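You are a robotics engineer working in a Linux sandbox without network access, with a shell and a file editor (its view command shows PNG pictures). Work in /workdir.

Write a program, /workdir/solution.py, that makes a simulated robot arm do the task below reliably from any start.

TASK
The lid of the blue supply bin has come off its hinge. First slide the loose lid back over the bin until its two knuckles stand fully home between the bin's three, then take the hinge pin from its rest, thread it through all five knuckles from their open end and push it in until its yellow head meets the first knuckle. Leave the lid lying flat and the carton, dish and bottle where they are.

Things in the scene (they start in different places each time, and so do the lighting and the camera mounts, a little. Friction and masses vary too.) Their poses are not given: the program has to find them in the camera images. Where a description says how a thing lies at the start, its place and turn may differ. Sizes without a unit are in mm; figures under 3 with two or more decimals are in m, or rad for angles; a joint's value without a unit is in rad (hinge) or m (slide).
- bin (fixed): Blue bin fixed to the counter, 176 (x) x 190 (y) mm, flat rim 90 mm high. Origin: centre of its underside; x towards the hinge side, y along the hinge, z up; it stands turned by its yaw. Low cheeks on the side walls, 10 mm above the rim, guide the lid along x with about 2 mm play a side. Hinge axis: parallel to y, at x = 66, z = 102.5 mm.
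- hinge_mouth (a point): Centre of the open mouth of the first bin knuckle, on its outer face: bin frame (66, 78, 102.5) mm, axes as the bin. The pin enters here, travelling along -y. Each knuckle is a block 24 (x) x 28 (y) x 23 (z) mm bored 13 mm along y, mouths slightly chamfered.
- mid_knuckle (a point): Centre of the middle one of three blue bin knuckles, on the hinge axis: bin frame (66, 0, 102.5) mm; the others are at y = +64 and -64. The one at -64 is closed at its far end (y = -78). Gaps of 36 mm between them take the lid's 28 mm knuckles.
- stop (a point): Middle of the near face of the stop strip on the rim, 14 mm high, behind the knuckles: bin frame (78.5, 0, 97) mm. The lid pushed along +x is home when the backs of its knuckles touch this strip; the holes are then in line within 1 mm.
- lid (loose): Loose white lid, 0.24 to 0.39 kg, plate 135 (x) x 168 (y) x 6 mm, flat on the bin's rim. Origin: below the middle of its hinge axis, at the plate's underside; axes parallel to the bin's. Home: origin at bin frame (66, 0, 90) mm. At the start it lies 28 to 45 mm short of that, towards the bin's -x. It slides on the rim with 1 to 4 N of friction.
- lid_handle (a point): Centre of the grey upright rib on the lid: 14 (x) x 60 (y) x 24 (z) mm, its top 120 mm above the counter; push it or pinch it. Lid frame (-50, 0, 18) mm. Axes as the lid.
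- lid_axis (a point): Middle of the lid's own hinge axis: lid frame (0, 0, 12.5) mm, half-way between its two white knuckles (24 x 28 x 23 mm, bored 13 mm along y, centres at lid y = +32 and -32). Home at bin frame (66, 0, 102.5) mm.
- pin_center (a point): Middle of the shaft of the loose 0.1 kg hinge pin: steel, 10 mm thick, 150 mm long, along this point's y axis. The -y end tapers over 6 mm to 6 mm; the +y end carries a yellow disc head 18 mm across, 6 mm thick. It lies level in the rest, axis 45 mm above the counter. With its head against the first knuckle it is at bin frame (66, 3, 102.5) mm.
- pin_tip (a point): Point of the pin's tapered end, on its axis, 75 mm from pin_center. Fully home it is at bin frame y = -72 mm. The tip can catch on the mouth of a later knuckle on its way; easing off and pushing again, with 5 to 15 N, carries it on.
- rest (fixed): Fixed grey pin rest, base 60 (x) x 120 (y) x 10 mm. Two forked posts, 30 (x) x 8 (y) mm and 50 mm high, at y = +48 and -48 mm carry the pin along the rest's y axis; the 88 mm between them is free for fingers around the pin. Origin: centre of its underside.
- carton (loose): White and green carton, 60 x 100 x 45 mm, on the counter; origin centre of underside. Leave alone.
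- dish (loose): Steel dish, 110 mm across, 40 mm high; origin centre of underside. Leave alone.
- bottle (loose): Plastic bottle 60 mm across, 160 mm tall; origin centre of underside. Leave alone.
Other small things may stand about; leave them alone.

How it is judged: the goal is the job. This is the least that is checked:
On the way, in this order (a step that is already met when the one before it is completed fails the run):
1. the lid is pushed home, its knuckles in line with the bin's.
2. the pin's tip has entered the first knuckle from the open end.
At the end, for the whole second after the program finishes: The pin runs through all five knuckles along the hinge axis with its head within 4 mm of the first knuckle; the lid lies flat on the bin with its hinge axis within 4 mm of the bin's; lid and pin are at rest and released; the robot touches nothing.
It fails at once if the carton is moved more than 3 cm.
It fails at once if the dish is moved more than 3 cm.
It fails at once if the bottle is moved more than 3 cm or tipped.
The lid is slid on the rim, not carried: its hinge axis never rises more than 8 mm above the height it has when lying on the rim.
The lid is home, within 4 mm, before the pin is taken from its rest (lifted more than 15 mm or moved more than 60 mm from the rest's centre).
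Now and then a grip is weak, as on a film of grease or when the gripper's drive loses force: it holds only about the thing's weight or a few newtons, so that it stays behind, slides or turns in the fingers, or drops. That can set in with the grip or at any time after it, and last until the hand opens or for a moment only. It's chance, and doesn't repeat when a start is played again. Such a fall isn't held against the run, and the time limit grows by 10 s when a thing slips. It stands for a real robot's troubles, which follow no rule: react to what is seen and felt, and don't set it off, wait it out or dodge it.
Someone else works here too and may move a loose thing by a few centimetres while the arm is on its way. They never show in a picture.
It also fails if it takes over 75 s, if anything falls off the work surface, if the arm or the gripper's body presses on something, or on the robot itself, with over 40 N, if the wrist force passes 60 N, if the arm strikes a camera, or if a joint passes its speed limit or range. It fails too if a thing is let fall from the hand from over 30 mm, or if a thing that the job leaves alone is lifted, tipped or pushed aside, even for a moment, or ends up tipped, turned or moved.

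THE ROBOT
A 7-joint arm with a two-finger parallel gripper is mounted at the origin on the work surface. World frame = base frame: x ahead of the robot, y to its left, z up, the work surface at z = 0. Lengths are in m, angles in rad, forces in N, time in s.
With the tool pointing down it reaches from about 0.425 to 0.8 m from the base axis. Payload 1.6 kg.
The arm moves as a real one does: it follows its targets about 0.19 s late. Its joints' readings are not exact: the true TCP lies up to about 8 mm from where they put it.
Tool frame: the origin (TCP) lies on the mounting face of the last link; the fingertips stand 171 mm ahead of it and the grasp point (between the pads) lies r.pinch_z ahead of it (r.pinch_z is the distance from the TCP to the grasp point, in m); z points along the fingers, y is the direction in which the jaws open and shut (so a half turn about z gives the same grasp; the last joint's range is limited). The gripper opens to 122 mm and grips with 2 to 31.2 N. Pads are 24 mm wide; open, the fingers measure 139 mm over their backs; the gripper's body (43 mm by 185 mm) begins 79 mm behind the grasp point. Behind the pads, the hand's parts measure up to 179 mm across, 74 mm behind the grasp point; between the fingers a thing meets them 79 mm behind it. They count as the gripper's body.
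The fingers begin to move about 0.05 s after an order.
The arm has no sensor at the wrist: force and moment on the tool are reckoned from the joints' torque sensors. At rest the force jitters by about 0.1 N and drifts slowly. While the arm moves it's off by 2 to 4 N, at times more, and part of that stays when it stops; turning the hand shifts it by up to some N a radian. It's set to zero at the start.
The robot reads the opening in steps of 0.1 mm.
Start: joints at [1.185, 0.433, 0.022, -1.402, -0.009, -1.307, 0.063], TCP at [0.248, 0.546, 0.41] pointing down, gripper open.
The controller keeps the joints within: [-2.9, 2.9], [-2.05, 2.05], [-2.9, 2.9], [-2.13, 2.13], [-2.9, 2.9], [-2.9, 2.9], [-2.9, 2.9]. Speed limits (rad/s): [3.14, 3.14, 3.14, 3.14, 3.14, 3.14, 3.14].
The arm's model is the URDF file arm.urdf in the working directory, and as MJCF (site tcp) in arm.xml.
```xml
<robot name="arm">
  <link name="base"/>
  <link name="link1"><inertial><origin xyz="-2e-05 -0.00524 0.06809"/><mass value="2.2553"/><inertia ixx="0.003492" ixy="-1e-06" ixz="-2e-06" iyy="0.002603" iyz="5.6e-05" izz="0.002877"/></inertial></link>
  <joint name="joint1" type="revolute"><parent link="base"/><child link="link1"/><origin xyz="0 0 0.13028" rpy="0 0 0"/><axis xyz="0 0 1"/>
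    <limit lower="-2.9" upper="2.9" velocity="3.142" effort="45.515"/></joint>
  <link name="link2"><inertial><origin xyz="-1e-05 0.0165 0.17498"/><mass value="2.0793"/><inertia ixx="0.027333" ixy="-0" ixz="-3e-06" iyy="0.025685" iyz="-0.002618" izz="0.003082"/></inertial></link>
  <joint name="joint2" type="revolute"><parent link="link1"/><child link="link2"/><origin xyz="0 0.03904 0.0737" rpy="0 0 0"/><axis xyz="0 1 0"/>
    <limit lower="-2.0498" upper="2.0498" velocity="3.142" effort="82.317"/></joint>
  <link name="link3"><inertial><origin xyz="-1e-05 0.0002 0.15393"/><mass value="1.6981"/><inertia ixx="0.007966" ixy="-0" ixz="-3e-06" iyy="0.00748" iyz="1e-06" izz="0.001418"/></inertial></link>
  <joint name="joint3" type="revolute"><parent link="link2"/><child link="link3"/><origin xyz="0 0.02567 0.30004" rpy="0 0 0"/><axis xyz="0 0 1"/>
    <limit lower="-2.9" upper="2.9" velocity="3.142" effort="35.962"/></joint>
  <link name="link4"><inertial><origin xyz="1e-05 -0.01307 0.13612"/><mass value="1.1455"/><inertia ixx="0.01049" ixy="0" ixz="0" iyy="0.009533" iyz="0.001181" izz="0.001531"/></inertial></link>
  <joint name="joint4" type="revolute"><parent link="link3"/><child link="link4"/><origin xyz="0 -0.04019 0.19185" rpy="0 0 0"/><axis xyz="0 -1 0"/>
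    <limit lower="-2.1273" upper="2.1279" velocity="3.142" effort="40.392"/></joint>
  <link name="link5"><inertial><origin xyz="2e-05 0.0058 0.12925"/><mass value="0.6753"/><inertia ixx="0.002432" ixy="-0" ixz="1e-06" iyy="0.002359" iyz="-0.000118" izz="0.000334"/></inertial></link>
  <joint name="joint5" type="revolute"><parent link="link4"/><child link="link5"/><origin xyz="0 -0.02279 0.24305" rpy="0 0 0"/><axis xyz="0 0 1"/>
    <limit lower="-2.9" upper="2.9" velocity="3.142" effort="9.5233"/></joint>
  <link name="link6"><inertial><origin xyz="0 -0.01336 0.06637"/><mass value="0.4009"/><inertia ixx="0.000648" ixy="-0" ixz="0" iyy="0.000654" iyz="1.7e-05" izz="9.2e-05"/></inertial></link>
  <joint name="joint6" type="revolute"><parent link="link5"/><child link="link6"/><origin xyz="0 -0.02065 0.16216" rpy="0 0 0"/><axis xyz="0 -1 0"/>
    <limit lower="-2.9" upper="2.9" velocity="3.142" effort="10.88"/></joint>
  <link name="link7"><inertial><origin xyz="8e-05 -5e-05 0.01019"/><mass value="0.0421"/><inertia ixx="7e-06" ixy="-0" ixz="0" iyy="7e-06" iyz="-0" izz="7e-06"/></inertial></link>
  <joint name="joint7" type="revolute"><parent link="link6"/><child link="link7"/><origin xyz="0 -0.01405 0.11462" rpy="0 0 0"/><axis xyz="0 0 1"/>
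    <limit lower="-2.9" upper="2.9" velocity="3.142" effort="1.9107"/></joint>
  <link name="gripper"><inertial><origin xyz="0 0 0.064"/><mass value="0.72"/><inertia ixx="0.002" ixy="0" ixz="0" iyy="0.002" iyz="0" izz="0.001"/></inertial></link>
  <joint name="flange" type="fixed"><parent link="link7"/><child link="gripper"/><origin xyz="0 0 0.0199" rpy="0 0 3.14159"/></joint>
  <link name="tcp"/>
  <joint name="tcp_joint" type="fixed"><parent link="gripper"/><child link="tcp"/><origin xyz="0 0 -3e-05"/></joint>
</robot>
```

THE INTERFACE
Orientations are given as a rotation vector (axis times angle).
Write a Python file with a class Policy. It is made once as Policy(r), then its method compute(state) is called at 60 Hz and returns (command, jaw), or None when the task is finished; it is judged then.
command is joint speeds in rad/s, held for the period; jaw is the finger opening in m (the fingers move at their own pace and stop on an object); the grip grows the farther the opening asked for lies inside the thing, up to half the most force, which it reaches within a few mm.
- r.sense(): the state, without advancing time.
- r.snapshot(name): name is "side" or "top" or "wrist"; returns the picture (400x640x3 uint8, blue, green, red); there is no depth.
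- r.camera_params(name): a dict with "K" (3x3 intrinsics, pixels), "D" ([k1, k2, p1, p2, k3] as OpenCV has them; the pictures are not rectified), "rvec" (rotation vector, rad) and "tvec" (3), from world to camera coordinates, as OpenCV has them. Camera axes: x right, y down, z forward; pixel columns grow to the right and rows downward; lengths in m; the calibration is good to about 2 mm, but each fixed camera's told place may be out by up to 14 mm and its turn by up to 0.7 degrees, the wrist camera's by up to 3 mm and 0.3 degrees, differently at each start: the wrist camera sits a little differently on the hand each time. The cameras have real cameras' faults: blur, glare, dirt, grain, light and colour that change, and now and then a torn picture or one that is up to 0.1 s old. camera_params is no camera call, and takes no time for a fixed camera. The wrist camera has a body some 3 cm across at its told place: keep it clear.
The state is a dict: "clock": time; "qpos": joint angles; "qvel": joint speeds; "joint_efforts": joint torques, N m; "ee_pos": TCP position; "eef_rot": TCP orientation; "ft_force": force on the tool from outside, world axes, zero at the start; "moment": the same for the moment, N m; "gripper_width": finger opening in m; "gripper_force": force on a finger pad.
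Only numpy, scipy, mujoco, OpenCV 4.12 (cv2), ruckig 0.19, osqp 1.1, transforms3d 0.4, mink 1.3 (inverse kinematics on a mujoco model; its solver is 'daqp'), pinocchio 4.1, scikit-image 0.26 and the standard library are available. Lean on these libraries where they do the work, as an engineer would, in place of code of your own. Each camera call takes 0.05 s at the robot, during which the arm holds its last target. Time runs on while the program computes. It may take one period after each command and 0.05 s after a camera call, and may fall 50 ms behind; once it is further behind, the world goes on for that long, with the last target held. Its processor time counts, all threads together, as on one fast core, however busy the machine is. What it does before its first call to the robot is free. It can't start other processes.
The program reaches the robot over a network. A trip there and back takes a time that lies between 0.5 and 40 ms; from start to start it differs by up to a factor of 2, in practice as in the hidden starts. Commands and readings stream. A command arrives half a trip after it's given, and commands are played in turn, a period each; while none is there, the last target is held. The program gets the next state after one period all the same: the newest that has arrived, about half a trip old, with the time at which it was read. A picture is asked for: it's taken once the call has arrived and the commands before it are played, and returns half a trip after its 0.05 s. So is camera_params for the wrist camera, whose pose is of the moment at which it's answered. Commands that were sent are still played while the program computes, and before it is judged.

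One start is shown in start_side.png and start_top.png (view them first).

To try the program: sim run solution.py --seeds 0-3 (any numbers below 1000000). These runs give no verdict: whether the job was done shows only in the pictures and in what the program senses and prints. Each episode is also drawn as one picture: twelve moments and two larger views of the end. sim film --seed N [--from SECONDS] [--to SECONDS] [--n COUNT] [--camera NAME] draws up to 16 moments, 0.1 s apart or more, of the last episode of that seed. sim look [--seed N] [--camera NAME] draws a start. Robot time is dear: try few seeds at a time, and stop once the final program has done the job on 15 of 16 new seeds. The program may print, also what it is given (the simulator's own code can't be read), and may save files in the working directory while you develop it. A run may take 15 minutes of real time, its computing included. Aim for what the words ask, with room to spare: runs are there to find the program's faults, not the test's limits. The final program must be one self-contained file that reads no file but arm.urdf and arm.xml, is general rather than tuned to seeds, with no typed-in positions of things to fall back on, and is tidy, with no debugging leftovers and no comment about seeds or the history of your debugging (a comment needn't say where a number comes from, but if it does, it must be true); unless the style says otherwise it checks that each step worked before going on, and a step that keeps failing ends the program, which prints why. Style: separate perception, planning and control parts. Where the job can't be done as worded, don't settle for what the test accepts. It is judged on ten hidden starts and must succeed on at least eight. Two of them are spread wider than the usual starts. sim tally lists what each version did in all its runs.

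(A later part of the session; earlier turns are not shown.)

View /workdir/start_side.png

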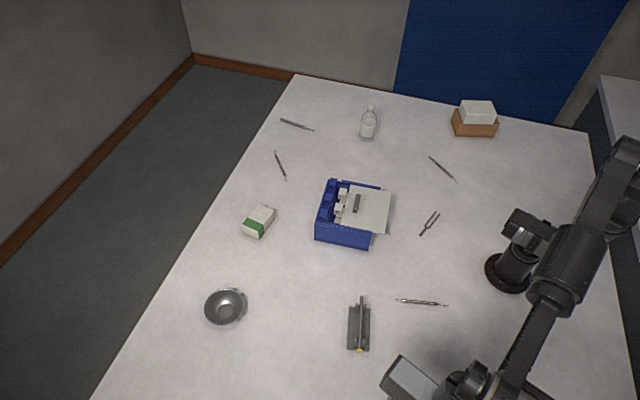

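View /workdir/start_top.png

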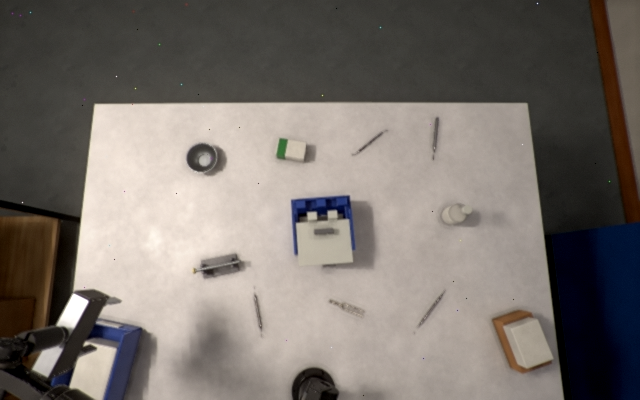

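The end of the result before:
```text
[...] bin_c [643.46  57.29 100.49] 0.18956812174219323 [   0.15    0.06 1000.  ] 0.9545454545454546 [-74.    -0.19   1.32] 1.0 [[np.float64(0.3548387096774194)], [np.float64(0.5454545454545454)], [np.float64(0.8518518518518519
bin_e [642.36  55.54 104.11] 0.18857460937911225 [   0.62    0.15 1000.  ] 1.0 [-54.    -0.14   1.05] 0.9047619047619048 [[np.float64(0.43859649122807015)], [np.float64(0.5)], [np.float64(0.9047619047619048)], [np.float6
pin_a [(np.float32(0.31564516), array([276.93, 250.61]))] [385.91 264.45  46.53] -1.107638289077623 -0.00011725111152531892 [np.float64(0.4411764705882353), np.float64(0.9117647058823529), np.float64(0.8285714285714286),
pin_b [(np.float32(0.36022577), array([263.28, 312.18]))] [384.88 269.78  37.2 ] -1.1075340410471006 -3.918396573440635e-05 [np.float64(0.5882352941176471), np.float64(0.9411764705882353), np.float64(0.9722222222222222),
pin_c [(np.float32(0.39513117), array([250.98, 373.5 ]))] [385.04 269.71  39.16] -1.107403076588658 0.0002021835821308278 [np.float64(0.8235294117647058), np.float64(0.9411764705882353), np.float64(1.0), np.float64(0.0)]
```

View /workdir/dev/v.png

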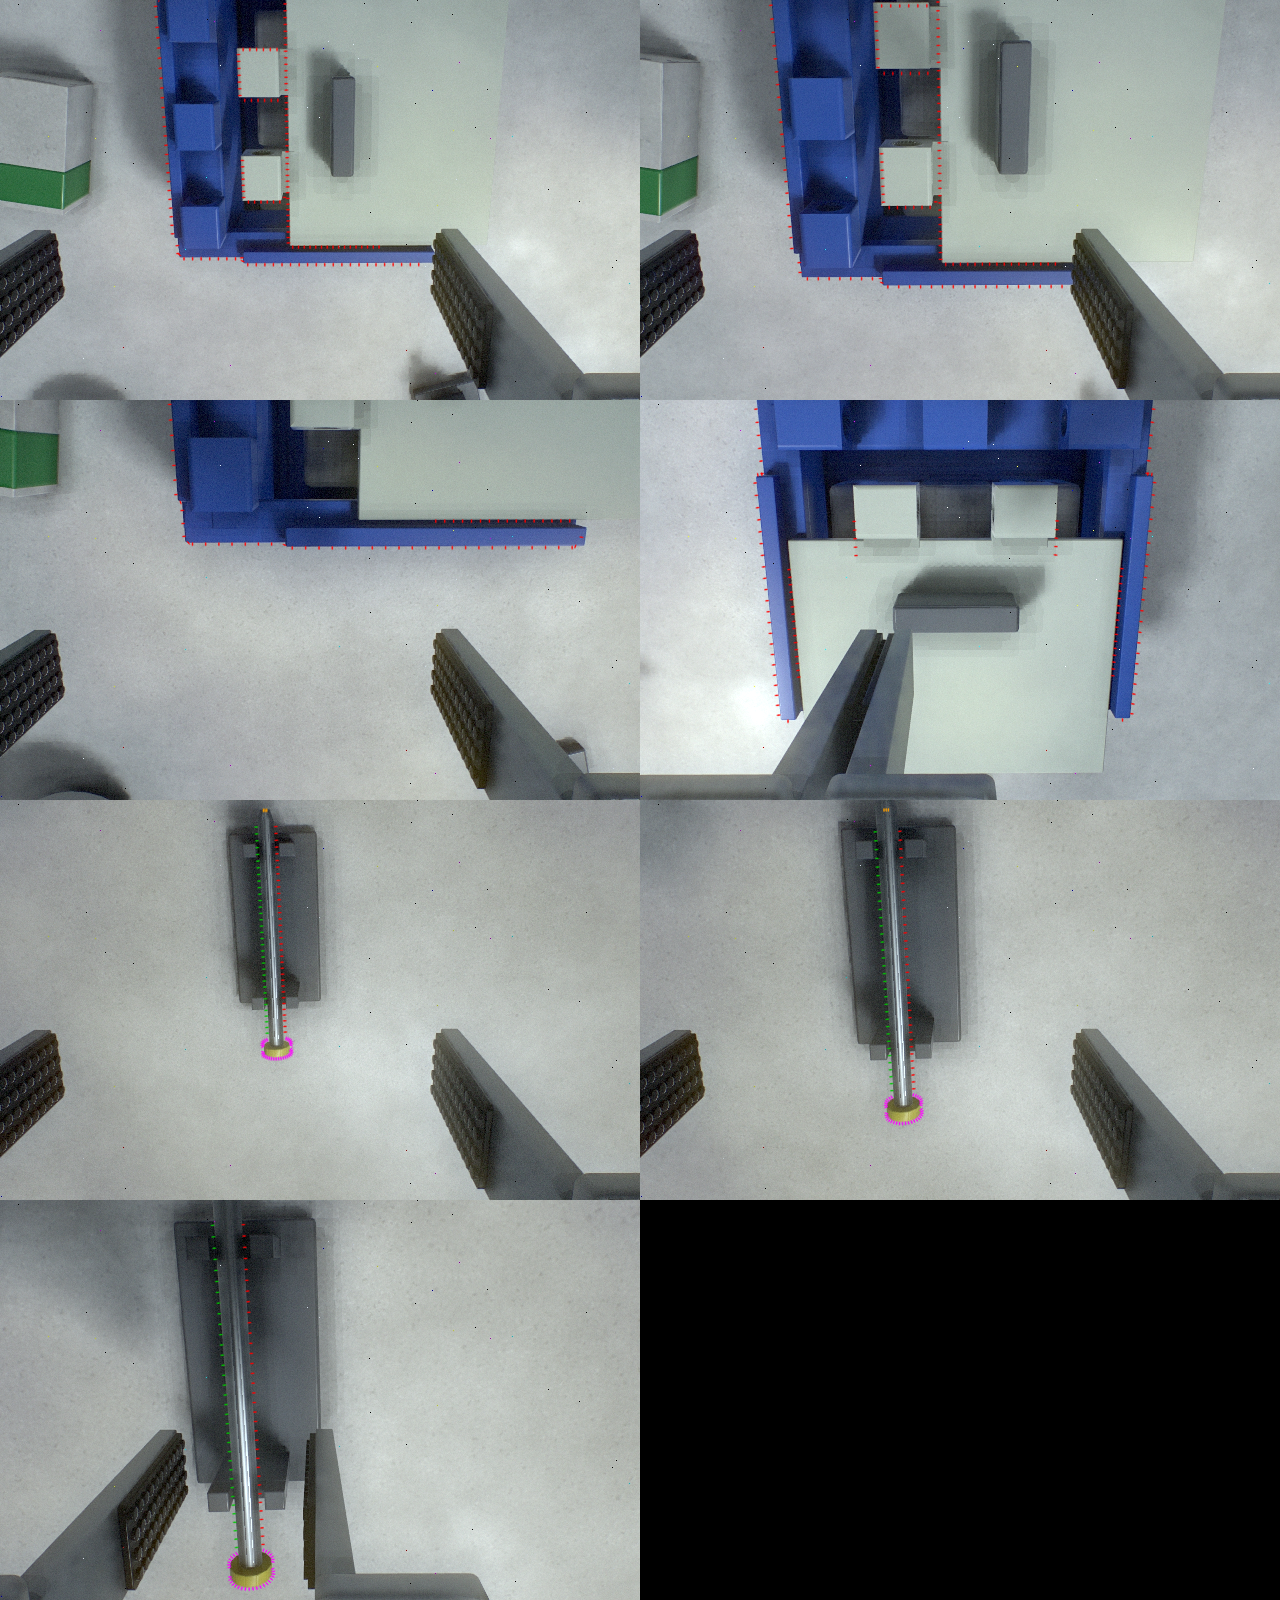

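```bash
cd /workdir; python3 - <<'E'
s=open('dev/a_head.py').read()
s=s.replace('''LID_BOXES = [box((-150, -15), (-84, 84), (0, 6)),
''','''LID_BOXES = [box((-150.5, -15.5), (-84, 84), (0, 6)),
             *(box((-16, -12), (y - 14, y + 14), (0, 5)) for y in (-32, 32)),
''').replace("# Lid frame.","# Lid frame. The plate's front edge was measured in wrist pictures.")
s=s.replace("from ruckig import InputParameter, Ruckig, Synchronization, Trajectory","from ruckig import InputParameter, Ruckig, Trajectory")
open('dev/a_head.py','w').write(s)
s=open('dev/c_per.py').read()
s=s.replace("(points[:, 0] < -14.9 * MM)","(points[:, 0] < -15 * MM)").replace("points[:, 0] > -80 * MM","points[:, 0] > -50 * MM")
s=s.replace("centres + sign * PIN_RADIUS * across, np.tile","centres + sign * SEEN * PIN_RADIUS * across, np.tile").replace("HEAD_RADIUS - 0.2 * MM","0.97 * HEAD_RADIUS").replace("SEEN *","0.98 *")
open('dev/c_per.py','w').write(s)
E
cat > dev/d_ctl.py <<'E'
# ------------------------------------------------------------------------------------ planning

ALONG_HINGE = -np.pi / 2
STANDOFF = 10 * MM
TRAVEL_Z = 0.17


def pose_of(hand):
    """The hand pose of a hand frame, its yaw taken in the turn that the last joint can reach."""
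    bearing = np.arctan2(hand.pos[1], hand.pos[0])
    return np.array([*hand.pos, bearing + wrap(hand.yaw - bearing), np.arcsin(hand.rot[2, 0])])


def over_bin(bin_pose, x, y, z):
    """Hand at a place in the bin's frame, turned as it is for threading."""
    return pose_of(bin_pose @ frame(x, y, z, ALONG_HINGE))


def shifted(pose, forward=0.0, left=0.0, up=0.0):
    """A hand pose moved along the level axes of its own heading."""
    return np.array([*frame(*pose[:4])([forward, left, up]), *pose[3:]])


def threading(bin_pose, held, depth, aim=(0.0, 0.0)):
    """Hand pose that puts the held pin on the hinge axis with its tip at a depth past the mouth."""
    pin = bin_pose @ frame(*(MOUTH + [aim[0], TIP_X - depth, aim[1]]), ALONG_HINGE)
    return pose_of(pin @ held.inverse())


def droop(gap):
    """How far below the hinge axis the head of a released pin hangs when it is gap short of home."""
    inside = TIP_X - HEAD_X - gap
    return BORE_PLAY + (2 * BORE_PLAY * gap / (inside - PIN_TAPER) if inside < TIP_X else 0)


# ------------------------------------------------------------------------------------- control

class Arm:
    """Moves the hand. Its moves are generators that give one (joint speeds, jaw) command per period."""

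    def __init__(self, robot):
        model = mujoco.MjModel.from_xml_path("arm.xml")
        self.joints = mink.Configuration(model)
        self.reach = mink.FrameTask("tcp", "site", position_cost=1.0, orientation_cost=0.3)
        self.elbow = mink.PostureTask(model, cost=np.array([0, 0, 1e-2, 0, 0, 0, 0]) + 1e-5)
        self.elbow.set_target(np.zeros(model.nq))
        self.limits = [mink.ConfigurationLimit(model, min_distance_from_limits=0.02),
                       mink.VelocityLimit(model, {model.joint(i).name: 2.2 for i in range(model.njnt)})]
        self.tool_to_hand = Frame(np.diag([1.0, -1.0, -1.0]), np.array([0, 0, robot.pinch_z]))
        self.tip_drop = FINGERTIP_Z - robot.pinch_z
        self.forces, self.places = deque(maxlen=4), deque(maxlen=7)
        self.update(robot.sense())
        self.joints.update(self.state["qpos"])
        self.pose, self.jaw = pose_of(self.hand), JAW_OPEN

    def update(self, state):
        self.state = state
        self.tool = Frame(Rotation.from_rotvec(state["eef_rot"]).as_matrix(), np.array(state["ee_pos"]))
        self.hand = self.tool @ self.tool_to_hand
        self.forces.append(state["ft_force"])
        self.places.append(self.hand([[0, 0, 0], [0.1, 0, 0]]))

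    @property
    def force(self):
        return np.mean(self.forces, axis=0)

    @property
    def width(self):
        return self.state["gripper_width"]

    def command(self):
        tool = frame(*self.pose) @ self.tool_to_hand.inverse()
        self.reach.set_target(mink.SE3.from_rotation_and_translation(mink.SO3.from_matrix(tool.rot), tool.pos))
        speeds = mink.solve_ik(self.joints, [self.reach, self.elbow], DT, "daqp", damping=1e-4, limits=self.limits)
        self.joints.integrate_inplace(speeds, DT)
        return speeds, self.jaw

    def hold(self, seconds):
        for _ in range(round(seconds / DT)):
            yield self.command()

    def settle(self):
        """Wait until the hand stands still."""
        yield from self.hold(0.25)
        for _ in range(round(0.8 / DT)):
            if np.abs(self.places[-1] - self.places[0]).max() < 0.3 * MM:
                return
            yield self.command()

    def trim(self):
        """With the hand free, take out what is left between its target and its reading."""
        yield from self.settle()
        if np.linalg.norm(self.hand.pos - self.pose[:3]) > 0.5 * MM:
            self.joints.update(self.state["qpos"])
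            yield from self.settle()

    def set_jaw(self, opening):
        """Move the fingers and wait until they stop."""
        self.jaw = opening
        yield from self.hold(0.1)
        for _ in range(20):
            before = self.width
            yield from self.hold(0.07)
            if abs(self.width - before) < 0.2 * MM:
                return

    def move(self, target, speed=0.4, max_force=None, abort=None):
        """Move in a straight line. True if it arrives, false if resisted by max_force or aborted."""
        start, change = self.pose.copy(), np.asarray(target) - self.pose
        length = max(np.linalg.norm(change[:3]), 0.25 * np.abs(change[3:]).max(), 1e-6)
        request, profile = InputParameter(1), Trajectory(1)
        request.current_position, request.target_position = [0.0], [length]
        request.max_velocity, request.max_acceleration, request.max_jerk = [speed], [0.9], [6.0]
        Ruckig(1).calculate(request, profile)
        tare, direction = self.force, change[:3] / length
        lag = 0.0 if max_force is None else 0.3
        for time in np.arange(DT, profile.duration + lag + DT, DT):
            self.pose = start + change * profile.at_time(min(time, profile.duration))[0][0] / length
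            yield self.command()
            if (max_force and (tare - self.force) @ direction > max_force) or (abort and abort()):
                lead = (self.pose[:3] - self.hand.pos) @ direction
                self.pose = self.pose - change / length * np.clip(lead, 0, length)
                return False
        return True


E
cat > dev/e_pol.py <<'E'
# ---------------------------------------------------------------------------------------- task

class Policy:
    def __init__(self, robot):
        self.robot = robot
        self.arm = Arm(robot)
        self.cameras = {name: robot.camera_params(name) for name in ("top", "side", "wrist")}
        self.mount = self.arm.tool.inverse() @ camera_frame(self.cameras["wrist"])
        self.bin = self.lid = self.held = None
        self.steps = self.run()

    def compute(self, state):
        self.arm.update(state)
        return next(self.steps, None)

    def picture(self, name):
        image, params = self.robot.snapshot(name), self.cameras[name]
        if name != "wrist":
            return View(image, params, camera_frame(params))
        self.arm.update(self.robot.sense())
        return View(image, params, self.arm.tool @ self.mount, self.arm.tool, self.arm.width)

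    def run(self):
        arm = self.arm
        views = [self.picture("wrist")]
        self.bin = spot_bin(self.picture("top"))
        yield from arm.set_jaw(0.03)
        views.append(self.picture("wrist"))
        correction, support = calibrate_mount(views)
        self.mount = self.mount @ correction
        arm.jaw = JAW_OPEN
        yield from arm.move(over_bin(self.bin, -0.01, -0.03, 0.26))
        yield from arm.trim()
        v = self.picture("wrist")
        self.bin, q = fit_bin(v, self.bin, True)
        self.lid, ql = fit_lid(v, self.bin)
        self.note("bin", self.bin(MOUTH) / MM, q, self.lid / MM, ql, support)
        x = LID_HOME[0] + RIB_BACK_X - FINGER_THICKNESS
        z = 0.103 + arm.tip_drop
        arm.jaw = 0
        yield from arm.move(over_bin(self.bin, x + self.lid[0] - 0.012, self.lid[1], 0.145))
        yield from arm.move(over_bin(self.bin, x + self.lid[0] - 0.012, self.lid[1], z), 0.08)
        yield from arm.settle()
        ok = yield from arm.move(over_bin(self.bin, x + 0.004, 0, z), 0.025, 11)
        self.note("pushed", ok, (self.bin.inverse()(arm.hand.pos) - [x, 0, z]) / MM)
        yield from arm.move(over_bin(self.bin, x - 0.012, 0, z), 0.1)
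        yield from arm.move(shifted(arm.pose, up=0.03))
        arm.jaw = JAW_OPEN
        yield from arm.move(over_bin(self.bin, 0.01, -0.025, 0.215))
        yield from arm.settle()
        v = self.picture("wrist")
        self.bin, q = fit_bin(v, self.bin, False)
        self.lid, ql = fit_lid(v, self.bin)
        self.note("bin", self.bin(MOUTH) / MM, q, self.lid / MM, ql)
        head = spot_heads([self.picture("top"), self.picture("side")])[0]
        yield from arm.move(shifted([*head[:2], 0.235, arm.pose[3], 0], 0.06))
        yield from arm.settle()
        v = self.picture("wrist")
        pin, q = fit_pin(v, yellow_spots(v, (0, 0.12))[0][1], REST_Z, 0.01)
        self.note("pin", pin.pos / MM, pin.yaw, q)
        arm.jaw = 0.04
        yield from arm.move(shifted(pose_of(pin) * [1, 1, 1, 1, 0], 0.015, 0, 0.095))
        yield from arm.trim()
        v = self.picture("wrist")
        pin, q = fit_pin(v, yellow_spots(v, (0, 0.12))[0][1], REST_Z, 0.005)
        self.note("pin", pin.pos / MM, pin.yaw, q)
        grasp = shifted(pose_of(pin) * [1, 1, 1, 1, 0], up=0.001)
        yield from arm.move(shifted(grasp, up=0.03))
        yield from arm.move(grasp, 0.08)
        yield from arm.settle()
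        self.picture("wrist")
        yield from arm.set_jaw(0)
        self.held = frame(*((arm.hand.inverse() @ pin).pos * [1, 0, 1]))
        self.note("grasp", (arm.hand.inverse() @ pin).pos / MM, arm.width, arm.state["gripper_force"])

        def inhand():
            h, q = fit_held_pin(self.picture("wrist"), arm.hand, self.held)
            self.note("held", pose_of(h)[[0, 1, 2, 4]] / MM, h.yaw / MM, h([TIP_X, 0, 0]) / MM, q, arm.width)
        inhand()
        yield from arm.move([*grasp[:2], 0.15, *grasp[3:]], 0.2)
        yield from arm.move(shifted(threading(self.bin, self.held, 0.06), up=0.045))
        yield from arm.settle()
        v = self.picture("wrist")
        covers = [(arm.hand @ self.held)(s) for s in pin_solids(0.003)]
        self.bin, q = fit_bin(v, self.bin, False, covers)
        self.lid, ql = fit_lid(v, self.bin, covers)
        self.note("bin", self.bin(MOUTH) / MM, q, self.lid / MM, ql)
        yield from arm.move(shifted(threading(self.bin, self.held, -STANDOFF), up=0.025))
        yield from arm.move(threading(self.bin, self.held, -STANDOFF))
        yield from arm.trim()
        inhand()
        self.picture("side"), self.picture("top")
        for _ in range(3):
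            ok = yield from arm.move(threading(self.bin, self.held, 0.066), 0.03, 9)
            self.note("thread", ok, (self.bin.inverse()((arm.hand @ self.held)([TIP_X, 0, 0])) - MOUTH) / MM)
            if ok:
                break
            yield from arm.move(shifted(arm.pose, -0.004), 0.03)
            yield from arm.settle()
        else:
            return
        self.picture("side"), self.picture("top"), self.picture("wrist")
        yield from arm.set_jaw(0.03)
        yield from arm.move(shifted(arm.pose, up=0.035))
        arm.jaw = 0
        yield from arm.move(over_bin(self.bin, MOUTH[0], MOUTH[1] + 0.084 + 0.045, 0.145))
        yield from arm.settle()
        pin = fit_head_on_hinge(self.picture("wrist"), self.bin)
        head = pin([HEAD_X, 0, 0]) - MOUTH
        self.note("head", head / MM)
        y = MOUTH[1] + HEAD_THICKNESS + PAD_HALF_WIDTH
        z = 0.0965 + arm.tip_drop
        yield from arm.move(over_bin(self.bin, MOUTH[0] + head[0], y + head[1] + 0.008, z - droop(head[1]) + BORE_PLAY), 0.1)
        yield from arm.settle()
        for _ in range(6):
            ok = yield from arm.move(over_bin(self.bin, MOUTH[0], y - 0.004, z), 0.03, 11)
            left = self.bin.inverse()(arm.hand.pos) - [MOUTH[0], y, z]
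            self.note("push", ok, left / MM)
            if left[1] < 0.003:
                break
            yield from arm.move(shifted(arm.pose, -0.004), 0.03)
            yield from arm.settle()
        yield from arm.move(shifted(arm.pose, -0.012), 0.1)
        yield from arm.move(over_bin(self.bin, MOUTH[0], MOUTH[1] + 0.04, 0.16))
        yield from arm.settle()
        v = self.picture("wrist")
        pin = fit_head_on_hinge(v, self.bin)
        self.note("head", (pin([HEAD_X, 0, 0]) - MOUTH) / MM, fit_lid(v, self.bin)[0] / MM)

    def note(self, *a):
        print("%.1f" % self.arm.state["clock"], *[np.round(x, 3) if isinstance(x, float) else x for x in a])
E
cat > dev/z_rec.py <<'E'


import pickle, traceback
np.set_printoptions(precision=1, suppress=True, linewidth=170)
_P = Policy
class Policy(_P):
    def __init__(s, r):
        s.rec = []; s.log = []; super().__init__(r)
    def picture(s, name):
        v = super().picture(name)
        s.rec.append(dict(name=name, t=s.arm.state['clock'], image=v.image, params=s.cameras[name], camera=(v.camera.rot, v.camera.pos), tool=v.tool and (v.tool.rot, v.tool.pos), jaw=v.jaw,
             bin=s.bin and (s.bin.rot, s.bin.pos), held=s.held and (s.held.rot, s.held.pos)))
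        return v
    def compute(s, st):
        try: o = super().compute(st)
        except Exception: print(traceback.format_exc()[-900:]); o = None
        s.log.append(np.r_[st['clock'], s.arm.pose[:3], s.arm.hand.pos, st['ft_force'], st['moment'], st['gripper_width'], st['gripper_force'], st['qpos']])
        if o is None or st['clock'] > 74.5 and len(s.log) % 60 == 0:
            n = 'data/run_%d.pkl' % s.rec[0]['image'].sum(); pickle.dump(dict(rec=s.rec, log=np.array(s.log)), open(n, 'wb')); print('SAVED', n)
        return o
E
cat > dev/go.sh <<'E'
cd /workdir; cat dev/a_head.py dev/b_view.py dev/c_per.py dev/d_ctl.py dev/e_pol.py > dev/S0.py; cat dev/S0.py dev/z_rec.py $2 > dev/rec.py
sim run dev/rec.py --seeds $1 > dev/out.txt; grep -v SAVED dev/out.txt
awk '/^seed [0-9]+:/{s=$2; sub(":","",s)} /SAVED/{print $2, "data/r" s ".pkl"}' dev/out.txt | sort -u | while read a b; do mv $a $b; done
E
cat >> dev/util.py <<'E'
def load(S,seed):
    D=pickle.load(open(f'data/r{seed}.pkl','rb')); V=[]
    for r in D['rec']:
        F=lambda k: r[k] and S.Frame(*r[k])
        v=S.View(r['image'],r['params'],F('camera'),F('tool'),r['jaw']); v.name=r['name']; v.t=r['t']; v.bin=F('bin'); v.held=F('held'); V.append(v)
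        if v.tool: v.hand=v.tool@S.Frame(np.diag([1.,-1,-1]),np.array([0,0,.1597]))
    return V,D['log']
E
cat dev/a_head.py dev/b_view.py dev/c_per.py > dev/S0.py; python3 dev/t1.py | tail -7| cut -c1-250; bash dev/go.sh 0-1
```

```text
bin_a [643.2   58.33 100.82] 0.18779663234291405 [   0.09    0.02 1000.  ] 0.9661016949152542 [-40.71  -0.51   0.96] 0.6363636363636364 [[np.float64(0.2923076923076923)], [np.float64(0.36363636363636365)], [np.float64(0.6363636363636364)], [np.float6
bin_b [643.43  58.31 100.83] 0.18740331510872035 [   0.11    0.03 1000.  ] 1.0 [-40.25  -0.03  12.11] 0.5333333333333333 [[np.float64(0.06779661016949153)], [np.float64(0.288135593220339)], [np.float64(0.5333333333333333)], [np.float64(0.482142857142
bin_c [643.46  57.29 100.49] 0.18956812174219323 [   0.15    0.06 1000.  ] 0.9545454545454546 [-74.    -0.2    0.92] 1.0 [[np.float64(0.35)], [np.float64(0.42857142857142855)], [np.float64(0.8571428571428571)], [np.float64(1.0)]] 0.07350429700000038 
bin_e [642.36  55.54 104.11] 0.18857460937911225 [   0.62    0.15 1000.  ] 1.0 [-54.    -0.13   1.28] 0.8571428571428571 [[np.float64(0.30985915492957744)], [np.float64(0.35185185185185186)], [np.float64(0.8571428571428571)], [np.float64(0.6428571428
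pin_a [(np.float32(0.31564516), array([276.93, 250.61]))] [385.94 264.48  46.64] -1.107083760362417 -0.00010852937556831102 [np.float64(0.4411764705882353), np.float64(0.9117647058823529), np.float64(0.9428571428571428), np.float64(1.0)] 0.1401071080
pin_b [(np.float32(0.36022577), array([263.28, 312.18]))] [384.97 269.5   37.79] -1.1068721770159549 2.3568224762443183e-05 [np.float64(0.5588235294117647), np.float64(0.9411764705882353), np.float64(0.9722222222222222), np.float64(0.0)] 0.0736795389
pin_c [(np.float32(0.39513117), array([250.98, 373.5 ]))] [385.48 267.92  41.62] -1.1074437190515245 0.0002670372165815169 [np.float64(0.8235294117647058), np.float64(0.9411764705882353), np.float64(1.0), np.float64(0.0)] 0.07611523400000042
seed 0: ran (35.57 s, 0.05 s of it while the program computed)
  peaks (forces smoothed over 0.04 s; joint_speed as a share of its limit): {'wrist_N': 12.73, 'joint_speed': 0.35}
  printed:
    4.5 bin [ 621.7 -110.9  104.2] 0.975 [-31.1   0.9  -1.1] 1.0 0.885
    8.8 pushed True [ 0.5 -0.7 -0.2]
    11.1 bin [ 621.4 -111.2  104.5] 0.98 [ 0.4  0.2 -2.5] 0.806
    13.5 pin [511.1 249.9  46.5] -1.932 0.714
    15.2 pin [511.2 249.8  46.3] -1.932 0.737
    17.3 grasp [ 0.3  0.4 -0.8] 0.009 15.6
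    17.4 held [ 0.3  0.1 -0.3 -5.3] 0.244 [82.3  0.1 -0.7] 0.964 0.009
    20.4 bin [ 621.5 -111.4  104.1] 0.902 [ 0.1  0.2 -2.2] 1.0
    22.1 held [  0.3   0.1  -1.1 -10.7] 0.601 [82.2  0.2 -2. ] 1.0 0.009
    25.2 thread True [ -0.4 -68.7  -0.2]
    27.8 head [ 0.8 81.9 -2.1]
    32.8 push True [ 0.3 -0.8 -0.4]
    34.3 head [-0.3 -0.6 -1.6] [-31.   -0.    6.8]
seed 1: ran (37.59 s)
  peaks (forces smoothed over 0.04 s; joint_speed as a share of its limit): {'wrist_N': 13.07, 'joint_speed': 0.37}
  printed:
    4.1 bin [642.4  56.6 104.6] 0.986 [-39.8   0.2  -1.1] 0.958 0.949
    8.7 pushed True [ 0.7 -0.4 -0.2]
    11.4 bin [642.5  56.7 104.5] 0.989 [0.3 1.5 0.5] 0.806
    13.6 pin [389.  269.4  38.1] -1.058 0.515
    15.4 pin [386.2 264.1  46.4] -1.107 0.733
    17.5 grasp [-0.2 -0.3 -0.9] 0.009 15.6
    17.6 held [-0.2  0.  -0.6 -2.4] 0.092 [81.8  0.  -0.8] 0.893 0.009
    20.4 bin [642.7  56.5 104.1] 1.0 [0.5 1.3 5.1] 1.0
    22.4 held [-0.2  0.1 -1.5 -3.4] 0.515 [81.8  0.2 -1.8] 1.0 0.009
    25.5 thread True [ -0.9 -68.5   0.2]
    28.0 head [ 1.  82.3 -2.1]
    30.7 push False [-0.1 72.7 -4.3]
    34.8 push True [ 0.2 -0.9  0.3]
    36.3 head [-0.6 -0.8 -1.6] [-31.2   0.3  17.5]
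seed 0 drawn, picture: /workdir/pics/film_18_0.png
seed 1 drawn, picture: /workdir/pics/film_18_1.png
2 run
```

View /workdir/pics/film_18_1.png

```bash
cd /workdir; cat > dev/show.py <<'E'
import sys; sys.path.insert(0,'dev')
import S0 as S; from S0 import *; from util import *; from plot import plot
V,L=load(S,sys.argv[1]); ims=[]
for i,v in enumerate(V):
    if i<3 : continue
    im=draw(S,v,[],None); cv2.putText(im,'%d %s %.1f'%(i,v.name,v.t),(5,390),0,.7,(0,0,255),2); ims.append(im)
mont(ims,3); im=cv2.imread('dev/v.png'); cv2.imwrite('dev/v.png',cv2.resize(im,None,fx=.8,fy=.8,interpolation=cv2.INTER_AREA))
plot(L[:,0],[('err',np.clip((L[:,4:7]-L[:,1:4])*1e3,-12,12)),('F',L[:,7:10]),('w',np.c_[np.minimum(L[:,13]*1e3,20),L[:,14]]),('z',L[:,6]*1e3)],'dev/v2.png')
E
python3 dev/show.py 1
```

View /workdir/dev/v.png

View /workdir/dev/v2.png

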